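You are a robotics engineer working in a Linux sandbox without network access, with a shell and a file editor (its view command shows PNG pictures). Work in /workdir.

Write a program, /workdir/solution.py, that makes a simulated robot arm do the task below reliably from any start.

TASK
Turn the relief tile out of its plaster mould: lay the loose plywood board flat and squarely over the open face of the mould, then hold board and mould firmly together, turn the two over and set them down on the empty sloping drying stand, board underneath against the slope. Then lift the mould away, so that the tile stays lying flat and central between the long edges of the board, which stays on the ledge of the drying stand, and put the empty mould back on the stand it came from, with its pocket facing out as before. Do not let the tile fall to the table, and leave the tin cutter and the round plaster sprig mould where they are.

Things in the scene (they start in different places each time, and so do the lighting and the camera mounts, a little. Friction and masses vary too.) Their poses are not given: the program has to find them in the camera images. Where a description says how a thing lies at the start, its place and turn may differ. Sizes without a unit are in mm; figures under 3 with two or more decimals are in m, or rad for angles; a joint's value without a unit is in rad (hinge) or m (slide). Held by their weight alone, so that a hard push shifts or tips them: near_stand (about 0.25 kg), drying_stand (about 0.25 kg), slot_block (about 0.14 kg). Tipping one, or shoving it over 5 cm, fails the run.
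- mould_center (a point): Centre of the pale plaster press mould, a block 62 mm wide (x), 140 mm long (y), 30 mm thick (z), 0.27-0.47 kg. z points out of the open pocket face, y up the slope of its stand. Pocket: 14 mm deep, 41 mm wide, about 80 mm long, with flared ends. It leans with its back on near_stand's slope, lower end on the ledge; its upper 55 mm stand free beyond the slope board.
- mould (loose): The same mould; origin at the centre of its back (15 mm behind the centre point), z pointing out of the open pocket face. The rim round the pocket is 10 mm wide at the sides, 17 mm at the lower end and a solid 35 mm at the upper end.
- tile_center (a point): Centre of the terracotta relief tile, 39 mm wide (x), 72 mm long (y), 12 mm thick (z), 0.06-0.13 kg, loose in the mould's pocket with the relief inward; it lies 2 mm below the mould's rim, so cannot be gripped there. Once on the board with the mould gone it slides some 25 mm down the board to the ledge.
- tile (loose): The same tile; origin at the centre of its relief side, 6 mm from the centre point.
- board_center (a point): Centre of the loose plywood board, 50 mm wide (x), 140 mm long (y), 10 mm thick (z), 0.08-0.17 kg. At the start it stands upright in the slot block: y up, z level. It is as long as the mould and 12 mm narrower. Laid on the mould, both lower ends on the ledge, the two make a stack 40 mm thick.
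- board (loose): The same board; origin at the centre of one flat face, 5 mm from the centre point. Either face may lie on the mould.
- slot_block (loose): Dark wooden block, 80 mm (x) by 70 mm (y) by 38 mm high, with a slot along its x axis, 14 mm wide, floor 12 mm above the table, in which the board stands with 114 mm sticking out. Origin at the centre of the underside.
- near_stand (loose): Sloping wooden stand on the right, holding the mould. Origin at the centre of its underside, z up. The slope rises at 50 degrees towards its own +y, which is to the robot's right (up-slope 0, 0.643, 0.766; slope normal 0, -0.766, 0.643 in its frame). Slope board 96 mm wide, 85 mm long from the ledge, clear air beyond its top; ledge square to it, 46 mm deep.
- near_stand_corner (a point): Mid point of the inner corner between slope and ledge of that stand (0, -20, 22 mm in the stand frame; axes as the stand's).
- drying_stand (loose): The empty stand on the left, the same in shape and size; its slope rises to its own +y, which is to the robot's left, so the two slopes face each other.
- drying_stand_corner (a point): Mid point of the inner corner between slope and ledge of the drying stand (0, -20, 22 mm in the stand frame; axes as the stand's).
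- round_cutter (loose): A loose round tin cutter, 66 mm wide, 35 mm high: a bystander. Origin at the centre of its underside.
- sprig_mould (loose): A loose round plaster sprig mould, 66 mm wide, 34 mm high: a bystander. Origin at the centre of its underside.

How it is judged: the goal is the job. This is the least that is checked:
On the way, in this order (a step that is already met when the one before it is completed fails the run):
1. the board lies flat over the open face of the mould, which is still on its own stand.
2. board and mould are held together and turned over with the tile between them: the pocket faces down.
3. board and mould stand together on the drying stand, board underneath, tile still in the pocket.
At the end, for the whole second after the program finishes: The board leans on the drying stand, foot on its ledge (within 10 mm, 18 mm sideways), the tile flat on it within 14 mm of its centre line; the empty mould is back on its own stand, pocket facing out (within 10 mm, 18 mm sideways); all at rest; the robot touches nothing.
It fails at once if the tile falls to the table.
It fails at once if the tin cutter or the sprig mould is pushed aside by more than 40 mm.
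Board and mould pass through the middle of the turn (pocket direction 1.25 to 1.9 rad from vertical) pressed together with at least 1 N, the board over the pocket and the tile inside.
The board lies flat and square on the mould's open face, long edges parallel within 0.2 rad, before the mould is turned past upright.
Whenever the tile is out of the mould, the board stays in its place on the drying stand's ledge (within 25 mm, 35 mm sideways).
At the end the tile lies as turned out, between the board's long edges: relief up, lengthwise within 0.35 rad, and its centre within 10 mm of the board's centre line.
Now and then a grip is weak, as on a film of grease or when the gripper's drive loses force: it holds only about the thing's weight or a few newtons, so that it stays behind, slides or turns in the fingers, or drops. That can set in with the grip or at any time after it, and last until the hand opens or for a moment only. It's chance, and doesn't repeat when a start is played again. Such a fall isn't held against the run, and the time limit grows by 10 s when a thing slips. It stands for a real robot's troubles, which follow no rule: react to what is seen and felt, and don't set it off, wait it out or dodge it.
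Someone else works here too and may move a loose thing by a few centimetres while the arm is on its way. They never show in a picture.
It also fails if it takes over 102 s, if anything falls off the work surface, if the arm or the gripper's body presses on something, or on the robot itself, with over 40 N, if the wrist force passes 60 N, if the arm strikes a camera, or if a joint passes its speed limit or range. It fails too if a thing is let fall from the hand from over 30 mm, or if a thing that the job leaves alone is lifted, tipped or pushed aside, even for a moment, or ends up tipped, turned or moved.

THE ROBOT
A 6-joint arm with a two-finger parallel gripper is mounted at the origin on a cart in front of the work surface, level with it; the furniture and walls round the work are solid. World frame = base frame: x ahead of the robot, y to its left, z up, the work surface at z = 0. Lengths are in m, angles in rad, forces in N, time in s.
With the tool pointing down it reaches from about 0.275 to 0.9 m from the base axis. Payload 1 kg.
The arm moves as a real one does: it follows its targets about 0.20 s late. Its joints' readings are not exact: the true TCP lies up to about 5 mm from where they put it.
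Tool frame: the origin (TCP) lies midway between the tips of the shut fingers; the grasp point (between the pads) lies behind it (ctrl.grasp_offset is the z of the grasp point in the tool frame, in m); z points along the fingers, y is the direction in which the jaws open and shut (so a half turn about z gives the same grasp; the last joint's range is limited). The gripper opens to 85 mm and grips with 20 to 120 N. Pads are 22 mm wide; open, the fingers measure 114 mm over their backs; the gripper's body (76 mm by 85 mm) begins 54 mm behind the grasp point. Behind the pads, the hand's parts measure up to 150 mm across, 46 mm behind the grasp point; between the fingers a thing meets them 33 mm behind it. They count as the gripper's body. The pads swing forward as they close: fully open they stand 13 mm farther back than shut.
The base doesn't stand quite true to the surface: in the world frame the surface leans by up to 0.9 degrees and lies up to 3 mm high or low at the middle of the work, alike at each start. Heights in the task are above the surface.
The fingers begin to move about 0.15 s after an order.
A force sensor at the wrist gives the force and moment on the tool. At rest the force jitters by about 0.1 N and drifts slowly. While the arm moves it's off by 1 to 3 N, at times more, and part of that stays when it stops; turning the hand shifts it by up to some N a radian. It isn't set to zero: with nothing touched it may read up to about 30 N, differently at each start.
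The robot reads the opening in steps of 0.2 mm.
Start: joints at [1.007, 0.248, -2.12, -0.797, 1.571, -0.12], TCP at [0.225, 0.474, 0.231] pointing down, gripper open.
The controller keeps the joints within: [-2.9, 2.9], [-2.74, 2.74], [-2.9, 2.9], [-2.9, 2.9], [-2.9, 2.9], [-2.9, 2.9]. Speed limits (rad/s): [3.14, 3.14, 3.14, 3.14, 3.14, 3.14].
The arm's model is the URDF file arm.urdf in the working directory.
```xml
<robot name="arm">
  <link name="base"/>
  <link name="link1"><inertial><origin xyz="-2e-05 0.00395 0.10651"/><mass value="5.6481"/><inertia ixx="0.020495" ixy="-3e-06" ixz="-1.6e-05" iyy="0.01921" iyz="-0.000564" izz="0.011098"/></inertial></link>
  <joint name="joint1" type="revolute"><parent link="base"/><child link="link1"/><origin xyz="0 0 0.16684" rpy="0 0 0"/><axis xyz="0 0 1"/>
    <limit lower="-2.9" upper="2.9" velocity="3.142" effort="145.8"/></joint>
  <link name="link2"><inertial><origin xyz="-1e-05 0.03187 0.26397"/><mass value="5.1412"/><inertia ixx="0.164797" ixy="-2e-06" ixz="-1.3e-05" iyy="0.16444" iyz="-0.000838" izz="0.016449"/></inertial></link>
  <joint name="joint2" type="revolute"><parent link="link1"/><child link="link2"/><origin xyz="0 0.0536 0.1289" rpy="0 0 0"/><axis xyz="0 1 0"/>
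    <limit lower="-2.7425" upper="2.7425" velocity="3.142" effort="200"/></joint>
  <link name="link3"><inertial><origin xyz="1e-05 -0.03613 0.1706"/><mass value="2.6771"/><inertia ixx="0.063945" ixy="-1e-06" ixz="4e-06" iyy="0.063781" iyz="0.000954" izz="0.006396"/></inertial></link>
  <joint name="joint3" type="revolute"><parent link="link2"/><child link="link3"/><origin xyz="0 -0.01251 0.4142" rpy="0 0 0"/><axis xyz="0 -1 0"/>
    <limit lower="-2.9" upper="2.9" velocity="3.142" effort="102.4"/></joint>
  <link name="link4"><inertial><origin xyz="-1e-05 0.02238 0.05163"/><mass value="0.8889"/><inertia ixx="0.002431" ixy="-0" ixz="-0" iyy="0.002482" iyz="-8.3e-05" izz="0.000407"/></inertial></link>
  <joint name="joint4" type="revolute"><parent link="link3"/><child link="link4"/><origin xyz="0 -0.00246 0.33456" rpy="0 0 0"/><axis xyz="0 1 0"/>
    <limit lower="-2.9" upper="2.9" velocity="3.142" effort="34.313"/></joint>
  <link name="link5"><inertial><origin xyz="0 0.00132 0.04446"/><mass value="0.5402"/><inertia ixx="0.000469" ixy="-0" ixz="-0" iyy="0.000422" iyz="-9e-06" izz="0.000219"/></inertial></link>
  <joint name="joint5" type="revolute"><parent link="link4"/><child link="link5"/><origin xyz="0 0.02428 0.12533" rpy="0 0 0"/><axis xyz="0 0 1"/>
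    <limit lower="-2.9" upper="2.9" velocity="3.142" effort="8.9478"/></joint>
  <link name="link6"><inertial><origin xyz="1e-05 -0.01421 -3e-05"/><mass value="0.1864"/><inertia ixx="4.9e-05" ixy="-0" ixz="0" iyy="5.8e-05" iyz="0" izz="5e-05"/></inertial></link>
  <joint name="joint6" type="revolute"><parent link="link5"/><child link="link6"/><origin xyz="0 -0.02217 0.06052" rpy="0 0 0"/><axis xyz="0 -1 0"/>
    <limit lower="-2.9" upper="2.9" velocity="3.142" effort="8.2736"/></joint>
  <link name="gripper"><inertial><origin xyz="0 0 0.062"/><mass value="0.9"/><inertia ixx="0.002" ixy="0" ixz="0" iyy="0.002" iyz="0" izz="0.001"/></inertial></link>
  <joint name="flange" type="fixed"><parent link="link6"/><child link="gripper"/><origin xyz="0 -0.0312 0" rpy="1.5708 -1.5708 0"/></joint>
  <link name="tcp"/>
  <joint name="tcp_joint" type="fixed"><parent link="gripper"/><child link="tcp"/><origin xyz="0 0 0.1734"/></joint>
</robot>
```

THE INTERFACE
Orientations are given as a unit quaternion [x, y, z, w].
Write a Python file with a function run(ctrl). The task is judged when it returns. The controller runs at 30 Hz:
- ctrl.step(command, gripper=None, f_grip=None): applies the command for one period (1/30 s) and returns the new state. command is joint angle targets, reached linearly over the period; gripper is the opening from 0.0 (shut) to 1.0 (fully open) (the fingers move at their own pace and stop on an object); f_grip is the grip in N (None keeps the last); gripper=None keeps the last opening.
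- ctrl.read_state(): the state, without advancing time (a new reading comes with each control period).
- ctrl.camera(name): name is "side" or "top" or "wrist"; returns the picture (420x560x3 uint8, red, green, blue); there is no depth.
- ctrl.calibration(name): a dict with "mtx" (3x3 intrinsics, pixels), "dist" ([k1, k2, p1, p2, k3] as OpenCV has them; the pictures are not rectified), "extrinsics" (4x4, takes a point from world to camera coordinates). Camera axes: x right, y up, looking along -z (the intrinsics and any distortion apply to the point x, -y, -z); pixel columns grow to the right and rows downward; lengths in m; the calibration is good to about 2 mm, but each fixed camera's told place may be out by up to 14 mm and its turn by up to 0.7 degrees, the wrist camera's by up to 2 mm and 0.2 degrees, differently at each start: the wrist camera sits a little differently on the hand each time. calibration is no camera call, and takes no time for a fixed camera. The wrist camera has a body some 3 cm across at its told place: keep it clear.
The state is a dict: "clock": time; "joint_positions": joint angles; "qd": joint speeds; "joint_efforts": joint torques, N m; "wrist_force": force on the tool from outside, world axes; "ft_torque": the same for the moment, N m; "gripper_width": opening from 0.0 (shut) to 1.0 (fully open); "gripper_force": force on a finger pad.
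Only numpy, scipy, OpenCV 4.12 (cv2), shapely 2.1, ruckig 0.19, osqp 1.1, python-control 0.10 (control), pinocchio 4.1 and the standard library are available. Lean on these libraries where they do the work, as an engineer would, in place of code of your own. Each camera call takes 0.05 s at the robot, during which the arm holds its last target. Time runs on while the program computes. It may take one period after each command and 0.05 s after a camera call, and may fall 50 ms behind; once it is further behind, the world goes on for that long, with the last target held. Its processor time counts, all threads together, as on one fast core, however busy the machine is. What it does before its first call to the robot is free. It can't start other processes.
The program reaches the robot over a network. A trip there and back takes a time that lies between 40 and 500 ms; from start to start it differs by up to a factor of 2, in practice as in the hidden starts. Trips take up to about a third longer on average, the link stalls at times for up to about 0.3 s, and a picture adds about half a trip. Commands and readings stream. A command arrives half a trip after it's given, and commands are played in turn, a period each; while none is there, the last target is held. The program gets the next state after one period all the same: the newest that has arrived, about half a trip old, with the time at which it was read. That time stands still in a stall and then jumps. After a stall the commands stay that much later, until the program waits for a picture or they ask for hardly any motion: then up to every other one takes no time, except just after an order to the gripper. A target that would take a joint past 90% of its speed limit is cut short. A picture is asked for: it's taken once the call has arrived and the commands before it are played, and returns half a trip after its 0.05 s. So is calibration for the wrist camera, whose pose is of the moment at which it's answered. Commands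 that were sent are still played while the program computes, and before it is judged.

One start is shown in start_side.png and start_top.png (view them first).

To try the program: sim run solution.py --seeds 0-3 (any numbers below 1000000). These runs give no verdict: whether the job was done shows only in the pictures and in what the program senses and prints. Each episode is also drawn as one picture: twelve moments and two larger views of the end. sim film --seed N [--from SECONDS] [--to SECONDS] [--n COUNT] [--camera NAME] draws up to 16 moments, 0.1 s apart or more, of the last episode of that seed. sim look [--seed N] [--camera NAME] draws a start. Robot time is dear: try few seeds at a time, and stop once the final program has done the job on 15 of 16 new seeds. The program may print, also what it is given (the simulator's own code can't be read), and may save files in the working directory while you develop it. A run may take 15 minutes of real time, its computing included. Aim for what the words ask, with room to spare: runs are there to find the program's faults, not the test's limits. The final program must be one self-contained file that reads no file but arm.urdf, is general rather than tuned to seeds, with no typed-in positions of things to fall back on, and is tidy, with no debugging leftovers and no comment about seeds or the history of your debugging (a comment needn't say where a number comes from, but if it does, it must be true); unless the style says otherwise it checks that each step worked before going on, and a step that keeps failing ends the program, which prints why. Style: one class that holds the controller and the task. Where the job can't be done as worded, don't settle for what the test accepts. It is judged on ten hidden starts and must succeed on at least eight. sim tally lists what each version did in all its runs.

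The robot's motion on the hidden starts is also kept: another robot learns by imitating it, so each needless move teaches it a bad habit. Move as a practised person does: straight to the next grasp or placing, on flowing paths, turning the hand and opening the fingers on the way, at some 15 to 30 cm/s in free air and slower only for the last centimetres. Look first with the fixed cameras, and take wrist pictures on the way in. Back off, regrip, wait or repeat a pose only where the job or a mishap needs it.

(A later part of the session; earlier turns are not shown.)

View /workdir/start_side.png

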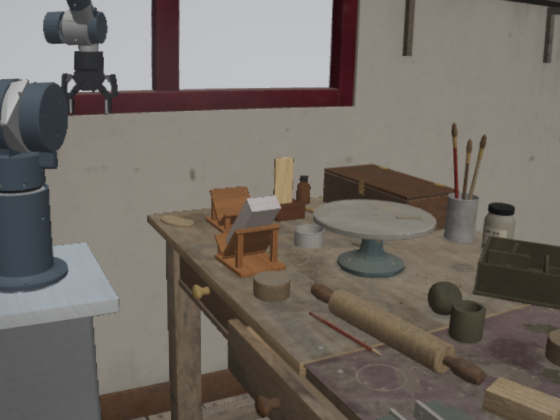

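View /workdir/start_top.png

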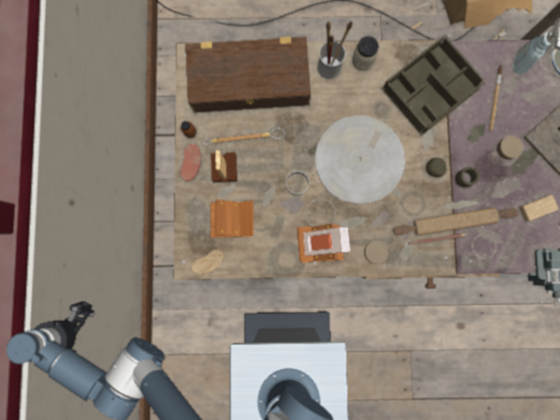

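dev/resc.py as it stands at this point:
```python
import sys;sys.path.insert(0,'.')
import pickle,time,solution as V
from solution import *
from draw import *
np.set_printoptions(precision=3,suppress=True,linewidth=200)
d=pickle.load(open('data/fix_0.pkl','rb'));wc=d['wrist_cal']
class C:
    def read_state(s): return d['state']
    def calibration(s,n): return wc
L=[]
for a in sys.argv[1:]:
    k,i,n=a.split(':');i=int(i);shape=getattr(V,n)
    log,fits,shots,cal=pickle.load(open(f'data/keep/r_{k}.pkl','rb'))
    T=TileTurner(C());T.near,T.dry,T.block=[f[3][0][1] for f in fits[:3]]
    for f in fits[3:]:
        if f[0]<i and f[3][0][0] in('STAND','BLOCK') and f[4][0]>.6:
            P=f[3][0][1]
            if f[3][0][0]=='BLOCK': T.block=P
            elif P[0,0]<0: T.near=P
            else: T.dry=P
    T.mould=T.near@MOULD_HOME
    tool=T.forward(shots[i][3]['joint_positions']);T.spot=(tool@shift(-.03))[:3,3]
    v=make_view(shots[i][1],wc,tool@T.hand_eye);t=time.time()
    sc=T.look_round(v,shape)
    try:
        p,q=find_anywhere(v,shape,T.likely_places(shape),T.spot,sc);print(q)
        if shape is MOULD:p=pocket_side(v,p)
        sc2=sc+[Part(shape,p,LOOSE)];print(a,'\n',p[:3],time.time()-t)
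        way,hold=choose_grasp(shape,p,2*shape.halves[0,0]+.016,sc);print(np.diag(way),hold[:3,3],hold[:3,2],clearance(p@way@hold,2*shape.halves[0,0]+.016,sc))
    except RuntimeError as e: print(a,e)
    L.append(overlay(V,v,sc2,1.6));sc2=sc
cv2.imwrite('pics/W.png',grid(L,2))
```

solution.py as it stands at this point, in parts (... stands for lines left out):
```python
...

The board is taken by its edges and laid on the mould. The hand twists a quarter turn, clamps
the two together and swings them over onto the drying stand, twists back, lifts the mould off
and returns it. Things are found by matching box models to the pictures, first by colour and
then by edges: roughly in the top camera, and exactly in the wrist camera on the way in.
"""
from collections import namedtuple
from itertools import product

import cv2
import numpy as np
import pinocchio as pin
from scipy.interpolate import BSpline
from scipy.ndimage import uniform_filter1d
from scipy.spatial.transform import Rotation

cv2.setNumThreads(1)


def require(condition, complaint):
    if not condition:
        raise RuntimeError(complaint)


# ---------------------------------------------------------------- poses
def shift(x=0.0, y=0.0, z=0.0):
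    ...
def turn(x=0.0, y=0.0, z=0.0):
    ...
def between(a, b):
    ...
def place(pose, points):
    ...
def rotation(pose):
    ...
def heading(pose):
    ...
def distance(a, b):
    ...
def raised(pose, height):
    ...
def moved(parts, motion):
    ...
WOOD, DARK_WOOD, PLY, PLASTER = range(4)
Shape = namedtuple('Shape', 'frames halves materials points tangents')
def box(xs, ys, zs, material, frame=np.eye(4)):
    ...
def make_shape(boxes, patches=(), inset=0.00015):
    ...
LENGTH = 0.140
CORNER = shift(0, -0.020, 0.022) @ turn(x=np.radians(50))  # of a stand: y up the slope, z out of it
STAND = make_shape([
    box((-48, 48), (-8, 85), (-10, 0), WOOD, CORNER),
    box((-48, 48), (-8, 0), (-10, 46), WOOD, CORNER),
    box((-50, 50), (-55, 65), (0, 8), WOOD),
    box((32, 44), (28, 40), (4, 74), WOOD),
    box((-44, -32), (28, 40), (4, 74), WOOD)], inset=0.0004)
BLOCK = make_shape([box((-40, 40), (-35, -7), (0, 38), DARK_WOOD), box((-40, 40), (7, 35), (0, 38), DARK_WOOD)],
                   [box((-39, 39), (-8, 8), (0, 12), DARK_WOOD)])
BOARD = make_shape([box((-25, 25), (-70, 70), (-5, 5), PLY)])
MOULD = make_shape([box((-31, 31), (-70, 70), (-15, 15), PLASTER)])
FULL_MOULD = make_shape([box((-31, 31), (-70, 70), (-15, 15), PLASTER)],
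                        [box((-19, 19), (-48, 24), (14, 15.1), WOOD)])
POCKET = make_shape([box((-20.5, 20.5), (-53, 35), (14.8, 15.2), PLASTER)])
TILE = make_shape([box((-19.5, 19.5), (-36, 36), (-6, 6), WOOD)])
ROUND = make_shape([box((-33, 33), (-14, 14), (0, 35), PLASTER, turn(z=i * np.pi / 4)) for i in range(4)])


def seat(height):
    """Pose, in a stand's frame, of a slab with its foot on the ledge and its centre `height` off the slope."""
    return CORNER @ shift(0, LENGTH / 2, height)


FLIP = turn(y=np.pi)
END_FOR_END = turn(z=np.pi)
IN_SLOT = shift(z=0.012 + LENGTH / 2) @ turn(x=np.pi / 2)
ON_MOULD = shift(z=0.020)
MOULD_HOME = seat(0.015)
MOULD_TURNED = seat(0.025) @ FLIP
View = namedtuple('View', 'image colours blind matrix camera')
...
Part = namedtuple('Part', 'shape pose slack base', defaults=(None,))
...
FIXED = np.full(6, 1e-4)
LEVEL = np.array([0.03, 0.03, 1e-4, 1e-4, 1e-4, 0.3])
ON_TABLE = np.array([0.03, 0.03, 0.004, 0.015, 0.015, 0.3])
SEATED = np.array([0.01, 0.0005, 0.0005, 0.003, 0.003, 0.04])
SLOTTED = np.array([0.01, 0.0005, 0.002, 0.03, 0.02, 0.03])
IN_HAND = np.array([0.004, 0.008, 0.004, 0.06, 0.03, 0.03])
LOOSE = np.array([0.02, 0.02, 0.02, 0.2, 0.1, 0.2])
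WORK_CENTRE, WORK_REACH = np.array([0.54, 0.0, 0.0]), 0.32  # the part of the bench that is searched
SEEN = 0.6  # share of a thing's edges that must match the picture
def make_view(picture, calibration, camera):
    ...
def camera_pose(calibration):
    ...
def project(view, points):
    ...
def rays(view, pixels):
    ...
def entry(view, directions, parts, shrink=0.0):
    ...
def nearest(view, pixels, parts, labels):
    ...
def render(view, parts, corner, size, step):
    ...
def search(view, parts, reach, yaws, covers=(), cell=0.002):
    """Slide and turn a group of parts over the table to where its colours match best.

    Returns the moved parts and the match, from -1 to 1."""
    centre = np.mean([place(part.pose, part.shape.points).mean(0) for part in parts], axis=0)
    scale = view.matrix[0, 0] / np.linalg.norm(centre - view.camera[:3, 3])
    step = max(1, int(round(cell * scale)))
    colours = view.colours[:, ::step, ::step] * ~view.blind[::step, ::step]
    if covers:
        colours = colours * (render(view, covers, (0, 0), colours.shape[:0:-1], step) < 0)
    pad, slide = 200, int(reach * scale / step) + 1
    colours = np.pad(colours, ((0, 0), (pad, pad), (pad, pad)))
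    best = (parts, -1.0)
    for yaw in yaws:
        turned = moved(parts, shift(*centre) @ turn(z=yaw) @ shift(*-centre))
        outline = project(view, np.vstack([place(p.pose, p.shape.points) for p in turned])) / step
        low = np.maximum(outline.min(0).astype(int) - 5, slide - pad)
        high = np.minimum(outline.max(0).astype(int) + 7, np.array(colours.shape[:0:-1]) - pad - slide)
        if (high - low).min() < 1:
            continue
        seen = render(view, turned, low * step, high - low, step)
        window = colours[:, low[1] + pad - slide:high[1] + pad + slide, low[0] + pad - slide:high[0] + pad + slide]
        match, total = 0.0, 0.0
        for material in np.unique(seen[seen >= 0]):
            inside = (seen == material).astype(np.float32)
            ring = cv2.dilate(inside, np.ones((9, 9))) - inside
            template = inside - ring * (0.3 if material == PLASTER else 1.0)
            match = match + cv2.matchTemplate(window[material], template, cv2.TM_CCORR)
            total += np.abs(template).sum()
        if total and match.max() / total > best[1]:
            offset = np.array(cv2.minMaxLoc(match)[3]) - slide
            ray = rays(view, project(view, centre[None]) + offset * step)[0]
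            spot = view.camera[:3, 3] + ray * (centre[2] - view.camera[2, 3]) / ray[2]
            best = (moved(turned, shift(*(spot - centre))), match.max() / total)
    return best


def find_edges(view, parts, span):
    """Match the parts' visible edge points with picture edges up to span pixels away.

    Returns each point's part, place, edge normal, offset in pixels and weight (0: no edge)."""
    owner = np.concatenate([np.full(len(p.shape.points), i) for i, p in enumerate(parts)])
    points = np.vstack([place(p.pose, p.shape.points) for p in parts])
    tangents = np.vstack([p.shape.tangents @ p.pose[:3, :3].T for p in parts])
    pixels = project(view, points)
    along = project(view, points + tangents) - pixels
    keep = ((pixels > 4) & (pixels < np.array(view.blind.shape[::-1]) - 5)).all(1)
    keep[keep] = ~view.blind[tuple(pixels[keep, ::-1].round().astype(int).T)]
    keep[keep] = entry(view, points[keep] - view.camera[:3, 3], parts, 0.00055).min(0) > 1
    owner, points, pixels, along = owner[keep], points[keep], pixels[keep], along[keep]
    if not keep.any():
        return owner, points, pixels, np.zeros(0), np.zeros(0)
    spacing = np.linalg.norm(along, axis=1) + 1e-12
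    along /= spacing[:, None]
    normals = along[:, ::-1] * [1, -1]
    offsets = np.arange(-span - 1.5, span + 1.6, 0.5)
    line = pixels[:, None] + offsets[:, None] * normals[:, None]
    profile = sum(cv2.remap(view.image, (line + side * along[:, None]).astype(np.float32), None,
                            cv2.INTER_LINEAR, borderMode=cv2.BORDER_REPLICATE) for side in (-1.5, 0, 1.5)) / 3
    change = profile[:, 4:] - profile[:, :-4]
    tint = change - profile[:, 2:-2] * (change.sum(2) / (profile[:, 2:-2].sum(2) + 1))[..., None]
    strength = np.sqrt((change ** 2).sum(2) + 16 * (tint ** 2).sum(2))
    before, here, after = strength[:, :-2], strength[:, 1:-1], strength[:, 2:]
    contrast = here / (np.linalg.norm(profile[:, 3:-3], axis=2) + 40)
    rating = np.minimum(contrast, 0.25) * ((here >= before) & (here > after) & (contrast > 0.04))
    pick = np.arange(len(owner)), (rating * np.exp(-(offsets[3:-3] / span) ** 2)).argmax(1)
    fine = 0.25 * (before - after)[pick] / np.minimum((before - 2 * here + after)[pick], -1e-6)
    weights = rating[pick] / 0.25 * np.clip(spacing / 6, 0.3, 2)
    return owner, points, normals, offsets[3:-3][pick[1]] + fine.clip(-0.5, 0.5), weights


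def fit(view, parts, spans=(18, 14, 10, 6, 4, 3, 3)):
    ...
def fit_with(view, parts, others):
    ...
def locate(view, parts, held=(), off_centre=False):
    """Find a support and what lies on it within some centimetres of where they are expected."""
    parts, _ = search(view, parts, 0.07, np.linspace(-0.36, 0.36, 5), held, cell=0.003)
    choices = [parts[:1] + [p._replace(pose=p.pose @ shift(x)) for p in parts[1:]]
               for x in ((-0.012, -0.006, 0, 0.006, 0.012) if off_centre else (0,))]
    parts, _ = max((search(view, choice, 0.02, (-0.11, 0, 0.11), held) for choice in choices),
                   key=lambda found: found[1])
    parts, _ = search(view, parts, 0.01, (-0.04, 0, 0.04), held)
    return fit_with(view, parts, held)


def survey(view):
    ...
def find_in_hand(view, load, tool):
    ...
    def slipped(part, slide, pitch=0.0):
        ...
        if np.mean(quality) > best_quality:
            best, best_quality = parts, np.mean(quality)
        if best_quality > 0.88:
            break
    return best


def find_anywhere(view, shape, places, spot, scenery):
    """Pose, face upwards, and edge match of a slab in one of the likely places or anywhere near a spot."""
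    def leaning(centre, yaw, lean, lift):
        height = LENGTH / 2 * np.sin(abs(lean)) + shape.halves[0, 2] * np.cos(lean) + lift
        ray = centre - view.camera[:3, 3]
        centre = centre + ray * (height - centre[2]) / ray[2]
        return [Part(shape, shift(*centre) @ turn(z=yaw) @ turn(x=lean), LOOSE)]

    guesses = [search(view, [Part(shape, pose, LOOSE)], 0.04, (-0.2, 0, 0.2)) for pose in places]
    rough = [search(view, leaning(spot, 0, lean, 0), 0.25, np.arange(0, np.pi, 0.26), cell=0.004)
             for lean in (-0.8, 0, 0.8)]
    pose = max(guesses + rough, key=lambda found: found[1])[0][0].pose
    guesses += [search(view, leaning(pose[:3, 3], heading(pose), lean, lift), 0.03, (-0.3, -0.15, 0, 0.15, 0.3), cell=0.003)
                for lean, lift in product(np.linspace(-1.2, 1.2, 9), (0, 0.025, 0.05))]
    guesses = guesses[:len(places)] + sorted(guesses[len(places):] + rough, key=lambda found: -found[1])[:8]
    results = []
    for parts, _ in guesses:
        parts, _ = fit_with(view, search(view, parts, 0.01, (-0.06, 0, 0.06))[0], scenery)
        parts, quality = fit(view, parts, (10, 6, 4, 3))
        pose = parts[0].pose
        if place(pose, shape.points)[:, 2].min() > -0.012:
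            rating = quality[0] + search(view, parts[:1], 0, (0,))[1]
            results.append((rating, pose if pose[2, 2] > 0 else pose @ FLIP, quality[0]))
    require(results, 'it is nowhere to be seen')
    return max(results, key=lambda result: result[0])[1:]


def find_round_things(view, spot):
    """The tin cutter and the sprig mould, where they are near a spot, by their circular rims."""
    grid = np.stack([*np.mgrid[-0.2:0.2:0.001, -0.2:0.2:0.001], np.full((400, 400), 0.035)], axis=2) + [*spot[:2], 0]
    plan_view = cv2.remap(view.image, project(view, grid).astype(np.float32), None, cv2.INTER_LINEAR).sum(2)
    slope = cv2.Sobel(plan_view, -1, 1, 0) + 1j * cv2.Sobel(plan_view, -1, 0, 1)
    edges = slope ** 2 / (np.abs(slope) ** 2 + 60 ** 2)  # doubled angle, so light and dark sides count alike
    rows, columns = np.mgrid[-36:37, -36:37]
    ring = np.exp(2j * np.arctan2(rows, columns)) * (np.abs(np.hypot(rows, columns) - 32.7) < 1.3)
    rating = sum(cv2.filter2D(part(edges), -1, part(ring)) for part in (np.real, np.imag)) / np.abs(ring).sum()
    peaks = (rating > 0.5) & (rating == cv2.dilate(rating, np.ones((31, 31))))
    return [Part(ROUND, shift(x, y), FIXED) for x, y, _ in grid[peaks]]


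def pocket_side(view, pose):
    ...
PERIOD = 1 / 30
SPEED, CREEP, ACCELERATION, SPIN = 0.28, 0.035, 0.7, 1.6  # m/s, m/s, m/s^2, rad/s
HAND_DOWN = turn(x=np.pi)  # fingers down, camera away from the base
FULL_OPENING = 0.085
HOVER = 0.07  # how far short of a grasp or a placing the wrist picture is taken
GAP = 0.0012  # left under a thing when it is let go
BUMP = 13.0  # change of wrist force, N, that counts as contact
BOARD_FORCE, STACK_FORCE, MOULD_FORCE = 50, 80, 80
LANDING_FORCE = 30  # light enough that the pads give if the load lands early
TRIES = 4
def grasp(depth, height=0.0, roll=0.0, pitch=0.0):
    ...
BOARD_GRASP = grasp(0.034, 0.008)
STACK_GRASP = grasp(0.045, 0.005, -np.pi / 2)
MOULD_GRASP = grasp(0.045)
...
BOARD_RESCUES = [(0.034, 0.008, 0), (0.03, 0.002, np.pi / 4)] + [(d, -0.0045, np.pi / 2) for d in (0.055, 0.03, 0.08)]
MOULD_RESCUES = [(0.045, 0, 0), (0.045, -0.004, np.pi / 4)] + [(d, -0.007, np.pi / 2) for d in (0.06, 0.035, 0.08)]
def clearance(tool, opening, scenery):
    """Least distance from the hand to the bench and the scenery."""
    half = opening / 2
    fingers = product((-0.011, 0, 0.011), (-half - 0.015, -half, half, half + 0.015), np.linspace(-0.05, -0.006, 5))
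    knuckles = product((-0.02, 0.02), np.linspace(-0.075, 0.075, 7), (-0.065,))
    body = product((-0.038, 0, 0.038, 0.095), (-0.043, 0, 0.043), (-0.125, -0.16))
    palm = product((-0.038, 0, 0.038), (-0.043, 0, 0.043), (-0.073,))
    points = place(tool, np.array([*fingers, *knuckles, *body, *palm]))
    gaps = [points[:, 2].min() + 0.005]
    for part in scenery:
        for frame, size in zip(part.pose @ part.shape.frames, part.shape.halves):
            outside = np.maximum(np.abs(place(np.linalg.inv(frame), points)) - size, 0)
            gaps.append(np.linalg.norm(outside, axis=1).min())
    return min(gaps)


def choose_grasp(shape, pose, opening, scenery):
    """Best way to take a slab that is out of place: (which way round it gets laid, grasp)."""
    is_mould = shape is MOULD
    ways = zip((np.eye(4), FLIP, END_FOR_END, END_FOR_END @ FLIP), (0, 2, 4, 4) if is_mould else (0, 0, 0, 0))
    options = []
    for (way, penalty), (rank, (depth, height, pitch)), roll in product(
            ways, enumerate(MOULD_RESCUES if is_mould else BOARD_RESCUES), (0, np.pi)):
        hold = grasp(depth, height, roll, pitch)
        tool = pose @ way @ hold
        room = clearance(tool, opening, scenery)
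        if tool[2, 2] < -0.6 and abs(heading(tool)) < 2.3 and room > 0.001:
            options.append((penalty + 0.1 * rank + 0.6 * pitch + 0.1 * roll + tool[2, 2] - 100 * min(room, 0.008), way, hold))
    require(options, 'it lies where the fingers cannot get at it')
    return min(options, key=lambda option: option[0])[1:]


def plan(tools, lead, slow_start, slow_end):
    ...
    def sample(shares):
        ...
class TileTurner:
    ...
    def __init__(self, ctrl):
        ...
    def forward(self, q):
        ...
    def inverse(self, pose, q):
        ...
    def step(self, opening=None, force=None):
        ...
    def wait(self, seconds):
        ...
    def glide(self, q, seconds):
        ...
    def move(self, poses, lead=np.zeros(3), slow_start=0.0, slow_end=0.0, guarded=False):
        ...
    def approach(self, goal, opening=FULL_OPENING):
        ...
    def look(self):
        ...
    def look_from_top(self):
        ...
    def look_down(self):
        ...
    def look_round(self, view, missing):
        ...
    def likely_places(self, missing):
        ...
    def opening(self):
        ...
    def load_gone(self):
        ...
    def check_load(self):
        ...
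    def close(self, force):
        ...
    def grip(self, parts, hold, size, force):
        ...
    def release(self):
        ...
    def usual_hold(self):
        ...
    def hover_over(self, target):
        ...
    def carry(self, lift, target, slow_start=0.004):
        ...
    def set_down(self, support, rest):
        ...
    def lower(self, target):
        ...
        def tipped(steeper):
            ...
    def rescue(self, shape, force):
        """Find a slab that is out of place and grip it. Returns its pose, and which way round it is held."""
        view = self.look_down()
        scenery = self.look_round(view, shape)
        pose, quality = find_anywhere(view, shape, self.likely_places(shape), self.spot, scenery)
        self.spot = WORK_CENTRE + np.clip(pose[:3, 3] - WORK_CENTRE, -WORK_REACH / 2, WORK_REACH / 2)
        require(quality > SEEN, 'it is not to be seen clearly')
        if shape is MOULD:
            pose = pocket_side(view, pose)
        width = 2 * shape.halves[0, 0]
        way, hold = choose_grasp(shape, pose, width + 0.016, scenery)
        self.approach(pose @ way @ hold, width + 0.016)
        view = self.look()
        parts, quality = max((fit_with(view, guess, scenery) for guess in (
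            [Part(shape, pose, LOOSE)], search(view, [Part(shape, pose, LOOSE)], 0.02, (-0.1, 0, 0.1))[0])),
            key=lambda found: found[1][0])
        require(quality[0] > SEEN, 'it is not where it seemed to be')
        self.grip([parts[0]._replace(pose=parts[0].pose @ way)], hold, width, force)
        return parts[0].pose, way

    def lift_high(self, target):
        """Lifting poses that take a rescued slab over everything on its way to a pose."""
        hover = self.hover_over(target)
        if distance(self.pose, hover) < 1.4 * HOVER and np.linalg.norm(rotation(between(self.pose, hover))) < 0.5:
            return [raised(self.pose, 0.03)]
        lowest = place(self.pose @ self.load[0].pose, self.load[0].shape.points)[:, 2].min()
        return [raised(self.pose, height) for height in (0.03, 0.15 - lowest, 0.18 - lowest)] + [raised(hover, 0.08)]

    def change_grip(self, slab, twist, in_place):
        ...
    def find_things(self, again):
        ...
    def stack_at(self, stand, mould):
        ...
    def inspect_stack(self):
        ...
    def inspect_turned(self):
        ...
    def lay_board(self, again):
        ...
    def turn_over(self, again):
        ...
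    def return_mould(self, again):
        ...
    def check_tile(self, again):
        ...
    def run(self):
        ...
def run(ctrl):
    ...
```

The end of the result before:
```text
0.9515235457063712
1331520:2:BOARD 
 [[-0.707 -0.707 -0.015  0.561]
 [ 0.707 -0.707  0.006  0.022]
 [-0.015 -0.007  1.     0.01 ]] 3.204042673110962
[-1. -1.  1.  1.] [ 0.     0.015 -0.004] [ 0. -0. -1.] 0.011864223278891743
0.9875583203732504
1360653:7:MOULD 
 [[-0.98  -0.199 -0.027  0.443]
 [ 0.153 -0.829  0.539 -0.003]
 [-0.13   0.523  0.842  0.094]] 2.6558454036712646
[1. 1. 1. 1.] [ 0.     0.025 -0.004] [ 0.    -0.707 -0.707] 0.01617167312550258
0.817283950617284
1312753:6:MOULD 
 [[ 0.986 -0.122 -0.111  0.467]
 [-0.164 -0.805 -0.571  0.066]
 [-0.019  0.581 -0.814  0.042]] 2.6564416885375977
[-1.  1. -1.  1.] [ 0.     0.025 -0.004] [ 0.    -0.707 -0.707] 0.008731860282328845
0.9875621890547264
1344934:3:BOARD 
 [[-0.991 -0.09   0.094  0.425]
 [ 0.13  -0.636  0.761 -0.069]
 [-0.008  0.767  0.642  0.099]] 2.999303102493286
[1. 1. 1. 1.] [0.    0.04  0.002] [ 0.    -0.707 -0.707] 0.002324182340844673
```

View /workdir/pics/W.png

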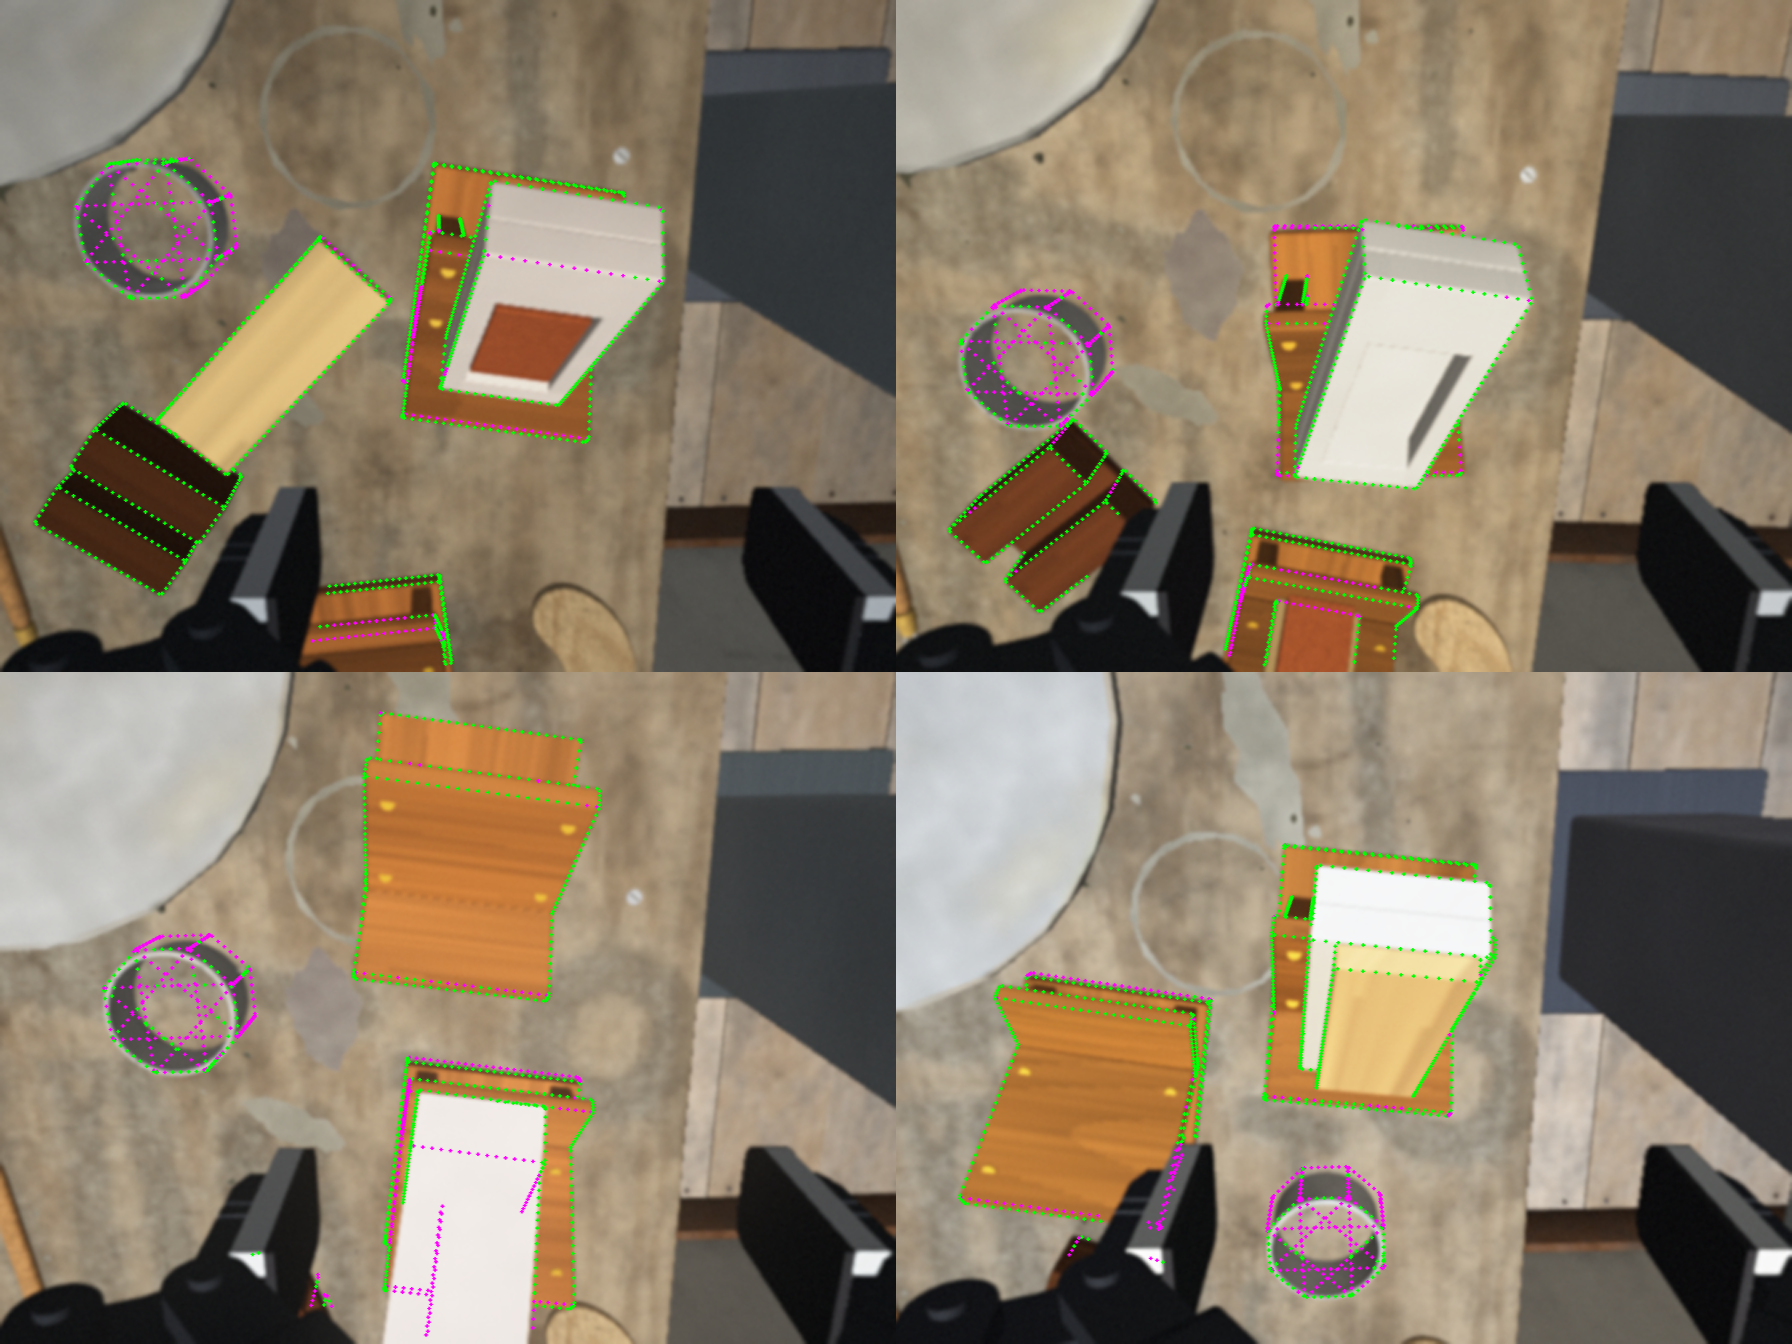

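```bash
cd /workdir; python - <<'E'
s=open('dev/vision.py').read()
a=s.index("def find_anywhere");b=s.index("def find_round_things")
s=s[:a]+'''def find_anywhere(view, shape, places, spot, scenery):
    """Pose, face upwards, and edge match of a slab in one of the likely places or anywhere near a spot."""
    def leaning(centre, yaw, lean, lift):
        height = LENGTH / 2 * np.sin(abs(lean)) + shape.halves[0, 2] * np.cos(lean) + lift
        ray = centre - view.camera[:3, 3]
        return [Part(shape, shift(*centre + ray * (height - centre[2]) / ray[2]) @ turn(z=yaw) @ turn(x=lean), LOOSE)]

    def refined(parts):
        parts, _ = fit_with(view, search(view, parts, 0.01, (-0.06, 0, 0.06))[0], scenery)
        (slab, *others), (quality, *_) = fit(view, parts, (10, 6, 4, 3))
        if min(gap(edge_points([slab]), others), gap(edge_points(others), [slab])) < -0.0045:
            quality = 0.0
        if edge_points([slab])[:, 2].min() < -0.012:
            quality = 0.0
        return quality + search(view, [slab], 0, (0,))[1], slab.pose if slab.pose[2, 2] > 0 else slab.pose @ FLIP, quality

    guesses = [search(view, [Part(shape, pose, LOOSE)], 0.04, (-0.2, 0, 0.2)) for pose in places]
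    result = max((refined(parts) for parts, _ in guesses), key=first)
    if result[2] < 0.9:
        guesses += [search(view, leaning(spot, 0, lean, 0), 0.25, np.arange(0, np.pi, 0.26), cell=0.004)
                    for lean in (-0.8, 0, 0.8)]
        pose = max(guesses, key=second)[0][0].pose
        guesses += [search(view, leaning(pose[:3, 3], heading(pose), lean, lift), 0.03, np.linspace(-0.3, 0.3, 5), cell=0.003)
                    for lean, lift in product(np.linspace(-1.2, 1.2, 9), (0, 0.025, 0.05))]
        result = max([result] + [refined(parts) for parts, _ in sorted(guesses, key=second)[-8:]], key=first)
    return result[1:]


'''+s[b:]
s=s.replace("from itertools import product\n","from itertools import product\nfrom operator import itemgetter\n")
s=s.replace("cv2.setNumThreads(1)\n","cv2.setNumThreads(1)\nfirst, second = itemgetter(0), itemgetter(1)\n")
s=s.replace(''',
                   key=lambda found: found[1])''',", key=second)")
s=s.replace('''def seat(height)''','''def edge_points(parts):
    return np.vstack([place(part.pose, part.shape.points) for part in parts])


def gap(points, parts):
    """Least distance from the points to the parts; negative inside them."""
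    beyond = np.array([np.abs(place(np.linalg.inv(frame), points)) - half for part in parts
                       for frame, half in zip(part.pose @ part.shape.frames, part.shape.halves)])
    return (np.linalg.norm(np.maximum(beyond, 0), axis=2) + np.minimum(beyond.max(2), 0)).min()


def seat(height)''')
s=s.replace("project(view, np.vstack([place(p.pose, p.shape.points) for p in turned]))","project(view, edge_points(turned))").replace("points = np.vstack([place(p.pose, p.shape.points) for p in parts])","points = edge_points(parts)")
s=s.replace('''    keep = ((pixels > 4) & (pixels < np.array(view.blind.shape[::-1]) - 5)).all(1)
''','''    keep = in_frame(view, pixels)
''').replace('''def rays(''','''def in_frame(view, pixels):
    return ((pixels > 4) & (pixels < np.array(view.image.shape[1::-1]) - 5)).all(1)


def rays(''')
open('dev/vision.py','w').write(s)
s=open('dev/task.py').read()
def rep(a,b):
    global s
    assert a in s,a
    s=s.replace(a,b)
a=s.index("    gaps = [points");b=s.index("\n\n\ndef choose_grasp")
s=s[:a]+"    return min(points[:, 2].min() + 0.005, gap(points, scenery))"+s[b:]
rep("room > 0.001","room > 0")
rep("key=lambda option: option[0]","key=first")
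rep('''        require(quality > SEEN, 'it is not to be seen clearly')''','''        whole = in_frame(view, project(view, place(pose, shape.points))).mean() > 0.95
        require(whole and quality > SEEN, 'it is not to be seen clearly')''')
rep("place(self.pose @ self.load[0].pose, self.load[0].shape.points)[:, 2].min()","edge_points(moved(self.load, self.pose))[:, 2].min()")
rep("TRIES = 4","TRIES = 5")
open('dev/task.py','w').write(s)
E
cat dev/vision.py dev/task.py > solution.py;OMP_NUM_THREADS=1 python dev/resc.py 1331520:2:BOARD 1360653:7:MOULD 1312753:6:MOULD 1344934:3:BOARD && sim run dev/rec.py --seeds 0,3,4,5
```

```text
0.9515235457063712
1331520:2:BOARD 
 [[-0.707 -0.707 -0.015  0.561]
 [ 0.707 -0.707  0.007  0.022]
 [-0.015 -0.006  1.     0.01 ]] 3.368428945541382
[-1. -1.  1.  1.] [ 0.     0.015 -0.004] [ 0. -0. -1.] 0.011847302644410466
0.9875583203732504
1360653:7:MOULD 
 [[-0.98  -0.199 -0.027  0.443]
 [ 0.153 -0.829  0.539 -0.003]
 [-0.13   0.523  0.842  0.094]] 2.8750710487365723
[1. 1. 1. 1.] [ 0.     0.025 -0.004] [ 0.    -0.707 -0.707] 0.01617167312550258
0.9902152641878669
1312753:6:MOULD 
 [[-0.985  0.151  0.084  0.468]
 [ 0.171  0.784  0.597  0.064]
 [ 0.025  0.603 -0.798  0.104]] 0.9117357730865479
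[1. 1. 1. 1.] [0.    0.025 0.   ] [ 0. -1.  0.] 0.002110317124122467
0.9875621890547264
1344934:3:BOARD 
 [[-0.991 -0.09   0.094  0.425]
 [ 0.13  -0.636  0.761 -0.069]
 [-0.008  0.767  0.642  0.099]] 1.303016185760498
[1. 1. 1. 1.] [0.    0.036 0.008] [ 0. -1.  0.] 0.000849109865791696
seed 0: ran (60.07 s, 4.12 s of it while the program computed)
  peaks (forces smoothed over 0.04 s; joint_speed as a share of its limit): {'wrist_N': 9.71, 'joint_speed': 0.69}
  printed:
    fault [1, 38, 10, 2]
      1 t=4.8 ['BLOCK', 'BOARD'] [0.98 0.84] [636.6 100.2  -0.1] [11.4  0.1 82.1]
    8.9 s, lay_board: the load has slipped out of the fingers.
      2 t=11.6 ['STAND', 'FULL_MOULD'] [0.95 0.98] [429.2 -10.6   1.3] [ 1.2 13.3 85.3]
      2 t=11.6 ['STAND'] [0.67] [516.2 222.    1.9] [0. 0. 0.]
      2 t=11.7 ['BLOCK'] [0.27] [610.1 176.8  -0.2] [-0. -0.  0.]
    11.6 s, lay_board: it is not to be seen clearly.
      3 t=14.4 ['STAND', 'FULL_MOULD'] [0.92 0.98] [427.5  -8.9   0.7] [ 0.4 13.2 85.4]
      3 t=14.5 ['STAND'] [0.77] [517.  223.3   2.7] [0. 0. 0.]
      3 t=14.5 ['BLOCK'] [0.96] [638.7  97.6  -0.6] [-0. -0.  0.]
      5 t=24.5 ['STAND', 'FULL_MOULD', 'BOARD'] [0.98 0.8  0.96] [428.6  -4.2  -0. ] [ 63.9  34.2 118.6]
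    26.1 s, lay_board: the path is too fast for a joint.
      6 t=29.6 ['STAND', 'FULL_MOULD'] [0.94 0.82] [429.8 -13.2   2.7] [ 0.8 13.1 85.5]
      6 t=29.6 ['STAND'] [0.67] [516.6 222.2   2.4] [-0. -0. -0.]
      6 t=29.6 ['BLOCK'] [0.41] [602.8 158.6  -0.6] [-0. -0.  0.]
      8 t=36.9 ['STAND', 'FULL_MOULD', 'BOARD'] [0.89 0.98 0.99] [430.4 -10.5   2.9] [64.3 86.1 75.7]
      9 t=42.2 ['STAND', 'MOULD', 'BOARD'] [0.97 0.95 0.94] [429.8 -13.7   0.4] [ 0.3 -0.  19.9]
      10 t=47.4 ['STAND', 'MOULD', 'BOARD'] [0.97 0.94 0.98] [516.3 223.    5.2] [-0.7  0.4 19.6]
      11 t=51.0 ['STAND', 'MOULD'] [0.94 1.  ] [515.4 224.6   2. ] [ 1.9  5.8 91.8]
      12 t=55.3 ['STAND', 'MOULD'] [0.94 1.  ] [424.1 -11.2   2.8] [ -5.9  15.3 154.4]
      13 t=58.2 ['STAND', 'MOULD'] [0.92 0.98] [424.7 -12.4   2.9] [-0.2 13.7 85. ]
      14 t=58.6 ['STAND', 'BOARD', 'TILE'] [0.89 0.97 0.98] [521.4 223.9   1.9] [  0.6 -34.   11. ]
    Done: the tile lies +0.6 mm and +0.00 rad off the centre line.
    jaw 1.3 offset 0.3
    data/r_1331520.pkl
seed 3: ran (37.44 s, 1.27 s of it while the program computed)
  peaks (forces smoothed over 0.04 s; joint_speed as a share of its limit): {'wrist_N': 9.52, 'joint_speed': 0.51}; upsets: ['drying_stand was moved 25 mm at 2.4 s']
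  printed:
    fault [3, 62, 10, 2]
      1 t=4.3 ['BLOCK', 'BOARD'] [0.98 0.96] [624.5 113.6   1. ] [ 7.7 -0.4 82.1]
      2 t=8.7 ['STAND', 'FULL_MOULD', 'BOARD'] [0.94 1.   0.99] [448.6  12.6   2.5] [-0.  57.9 58.6]
      3 t=12.5 ['STAND', 'MOULD', 'BOARD'] [0.91 0.93 0.97] [452.2   4.4   1.4] [-1.  -0.  19.8]
      4 t=16.8 ['STAND', 'MOULD', 'BOARD'] [0.85 0.98 1.  ] [479.3 196.4   4.1] [-1.9  1.6 19.6]
      5 t=20.4 ['STAND', 'MOULD'] [0.94 1.  ] [478.1 196.9   2.5] [ 1.8  5.8 91.9]
    24.5 s, return_mould: the load has slipped out of the fingers.
      7 t=27.1 ['STAND'] [0.7] [451.4   0.5   1.1] [-0. -0.  0.]
      7 t=27.1 ['STAND', 'BOARD'] [0.77 0.74] [479.3 191.1   3.3] [ 2.4 21.1 78.8]
      7 t=27.1 ['BLOCK'] [0.62] [622.8  92.1   1. ] [-0. -0.  0.]
      9 t=32.8 ['STAND', 'MOULD'] [0.89 0.93] [449.6   2.2   3. ] [ -2.   18.3 148.4]
      10 t=35.7 ['STAND', 'MOULD'] [0.91 0.98] [449.5   2.3   3.1] [-0.5 13.7 85. ]
      11 t=36.1 ['STAND', 'BOARD', 'TILE'] [0.98 0.91 0.98] [473.7 184.2   3.3] [  1.6 -34.   11. ]
    Done: the tile lies +1.6 mm and +0.01 rad off the centre line.
    jaw 1.2 offset -1.0
    data/r_1360653.pkl
seed 4: ran (39.39 s, 1.31 s of it while the program computed)
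  peaks (forces smoothed over 0.04 s; joint_speed as a share of its limit): {'wrist_N': 17.84, 'joint_speed': 0.63}
  printed:
    fault [3, 30, 10, 2]
      1 t=4.5 ['BLOCK', 'BOARD'] [0.92 0.93] [594.6 170.3  -0.5] [-4.8 -0.4 82.1]
      2 t=9.2 ['STAND', 'FULL_MOULD', 'BOARD'] [0.98 1.   0.99] [ 463.2 -105.6    0.1] [12.4 45.1 73.6]
      3 t=13.0 ['STAND', 'MOULD', 'BOARD'] [0.93 0.8  1.  ] [ 465.  -107.    -0.5] [-0.2  0.1 19.8]
      4 t=17.4 ['STAND', 'MOULD', 'BOARD'] [0.96 0.89 0.97] [456.5  72.    2. ] [-1.2  3.1 18.8]
      5 t=21.0 ['STAND', 'MOULD'] [0.94 1.  ] [455.3  73.7   0. ] [ 1.9  5.8 91.7]
    24.1 s, return_mould: the load has slipped out of the fingers.
      6 t=26.7 ['STAND'] [0.91] [ 463.8 -106.8   -0.9] [-0. -0.  0.]
      6 t=26.7 ['STAND', 'BOARD'] [0.79 0.19] [455.9  67.6   0.7] [-0.3 21.4 78.9]
      6 t=26.7 ['BLOCK'] [0.91] [598.1 169.8  -1.5] [-0. -0.  0.]
      8 t=34.6 ['STAND', 'MOULD'] [0.94 0.99] [ 462.5 -104.5    0.5] [ -1.4  14.3 153. ]
      9 t=37.6 ['STAND', 'MOULD'] [0.94 0.95] [ 465.1 -111.7    0.7] [-1.4 13.7 84.9]
      10 t=38.0 ['STAND', 'BOARD', 'TILE'] [0.99 0.99 0.95] [443.4  74.5   0.6] [  2.1 -34.   11. ]
    Done: the tile lies +2.1 mm and +0.00 rad off the centre line.
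    jaw 1.2 offset -0.2
    data/r_1312753.pkl
seed 5: ran (45.56 s, 1.75 s of it while the program computed)
  peaks (forces smoothed over 0.04 s; joint_speed as a share of its limit): {'wrist_N': 11.73, 'joint_speed': 0.64}
  printed:
    fault [1, 64, 4, 1.4]
      1 t=4.3 ['BLOCK', 'BOARD'] [0.98 0.95] [586.7 139.4  -0.3] [11.9 -0.7 82.1]
    8.7 s, lay_board: the load has slipped out of the fingers.
      3 t=11.2 ['STAND', 'FULL_MOULD'] [0.94 0.89] [432.  -72.2   1.7] [ 1.3 13.5 85.3]
      3 t=11.3 ['STAND'] [0.59] [575.3 -16.2  -0.5] [0. 0. 0.]
      3 t=11.3 ['BLOCK'] [0.92] [592.8 137.3  -0.5] [-0. -0.  0.]
    15.2 s, lay_board: the fingers met something on the way in.
      5 t=18.0 ['STAND', 'FULL_MOULD'] [0.94 0.77] [430.6 -69.    2.2] [ 1.  13.4 85.4]
      5 t=18.1 ['STAND'] [0.59] [575.5 -15.8   0.5] [0. 0. 0.]
      5 t=18.1 ['BLOCK'] [0.96] [592.6 137.6  -0.8] [-0. -0.  0.]
      7 t=24.7 ['STAND', 'FULL_MOULD', 'BOARD'] [0.9  0.99 0.96] [427.  -68.    1.1] [61.5 80.2 95.7]
      8 t=29.3 ['STAND', 'MOULD', 'BOARD'] [0.98 0.83 1.  ] [429.2 -68.3  -0.6] [-0.8 -0.  19.9]
      9 t=33.8 ['STAND', 'MOULD', 'BOARD'] [0.97 0.94 1.  ] [576.9 -15.2   3.5] [-1.7  2.1 19.2]
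      10 t=37.5 ['STAND', 'MOULD'] [0.93 1.  ] [574.4 -13.6   2.6] [ 2.1  5.7 91.8]
      11 t=41.2 ['STAND', 'MOULD'] [0.97 0.98] [422.6 -65.4  -0.4] [ -5.9  14.1 154.9]
      12 t=43.9 ['STAND', 'MOULD'] [0.95 0.95] [422.9 -66.4   0.1] [ 0.4 13.6 85.3]
      13 t=44.1 ['STAND', 'BOARD', 'TILE'] [0.92 0.97 0.97] [570.2 -14.4   2.5] [ -0.3 -34.   11. ]
    Done: the tile lies -0.3 mm and +0.00 rad off the centre line.
    jaw 1.8 offset -0.8
    data/r_1344934.pkl
seed 0 drawn, picture: /workdir/pics/film_30_0.png
seed 3 drawn, picture: /workdir/pics/film_30_3.png
seed 4 drawn, picture: /workdir/pics/film_30_4.png
seed 5 drawn, picture: /workdir/pics/film_30_5.png
4 run
```

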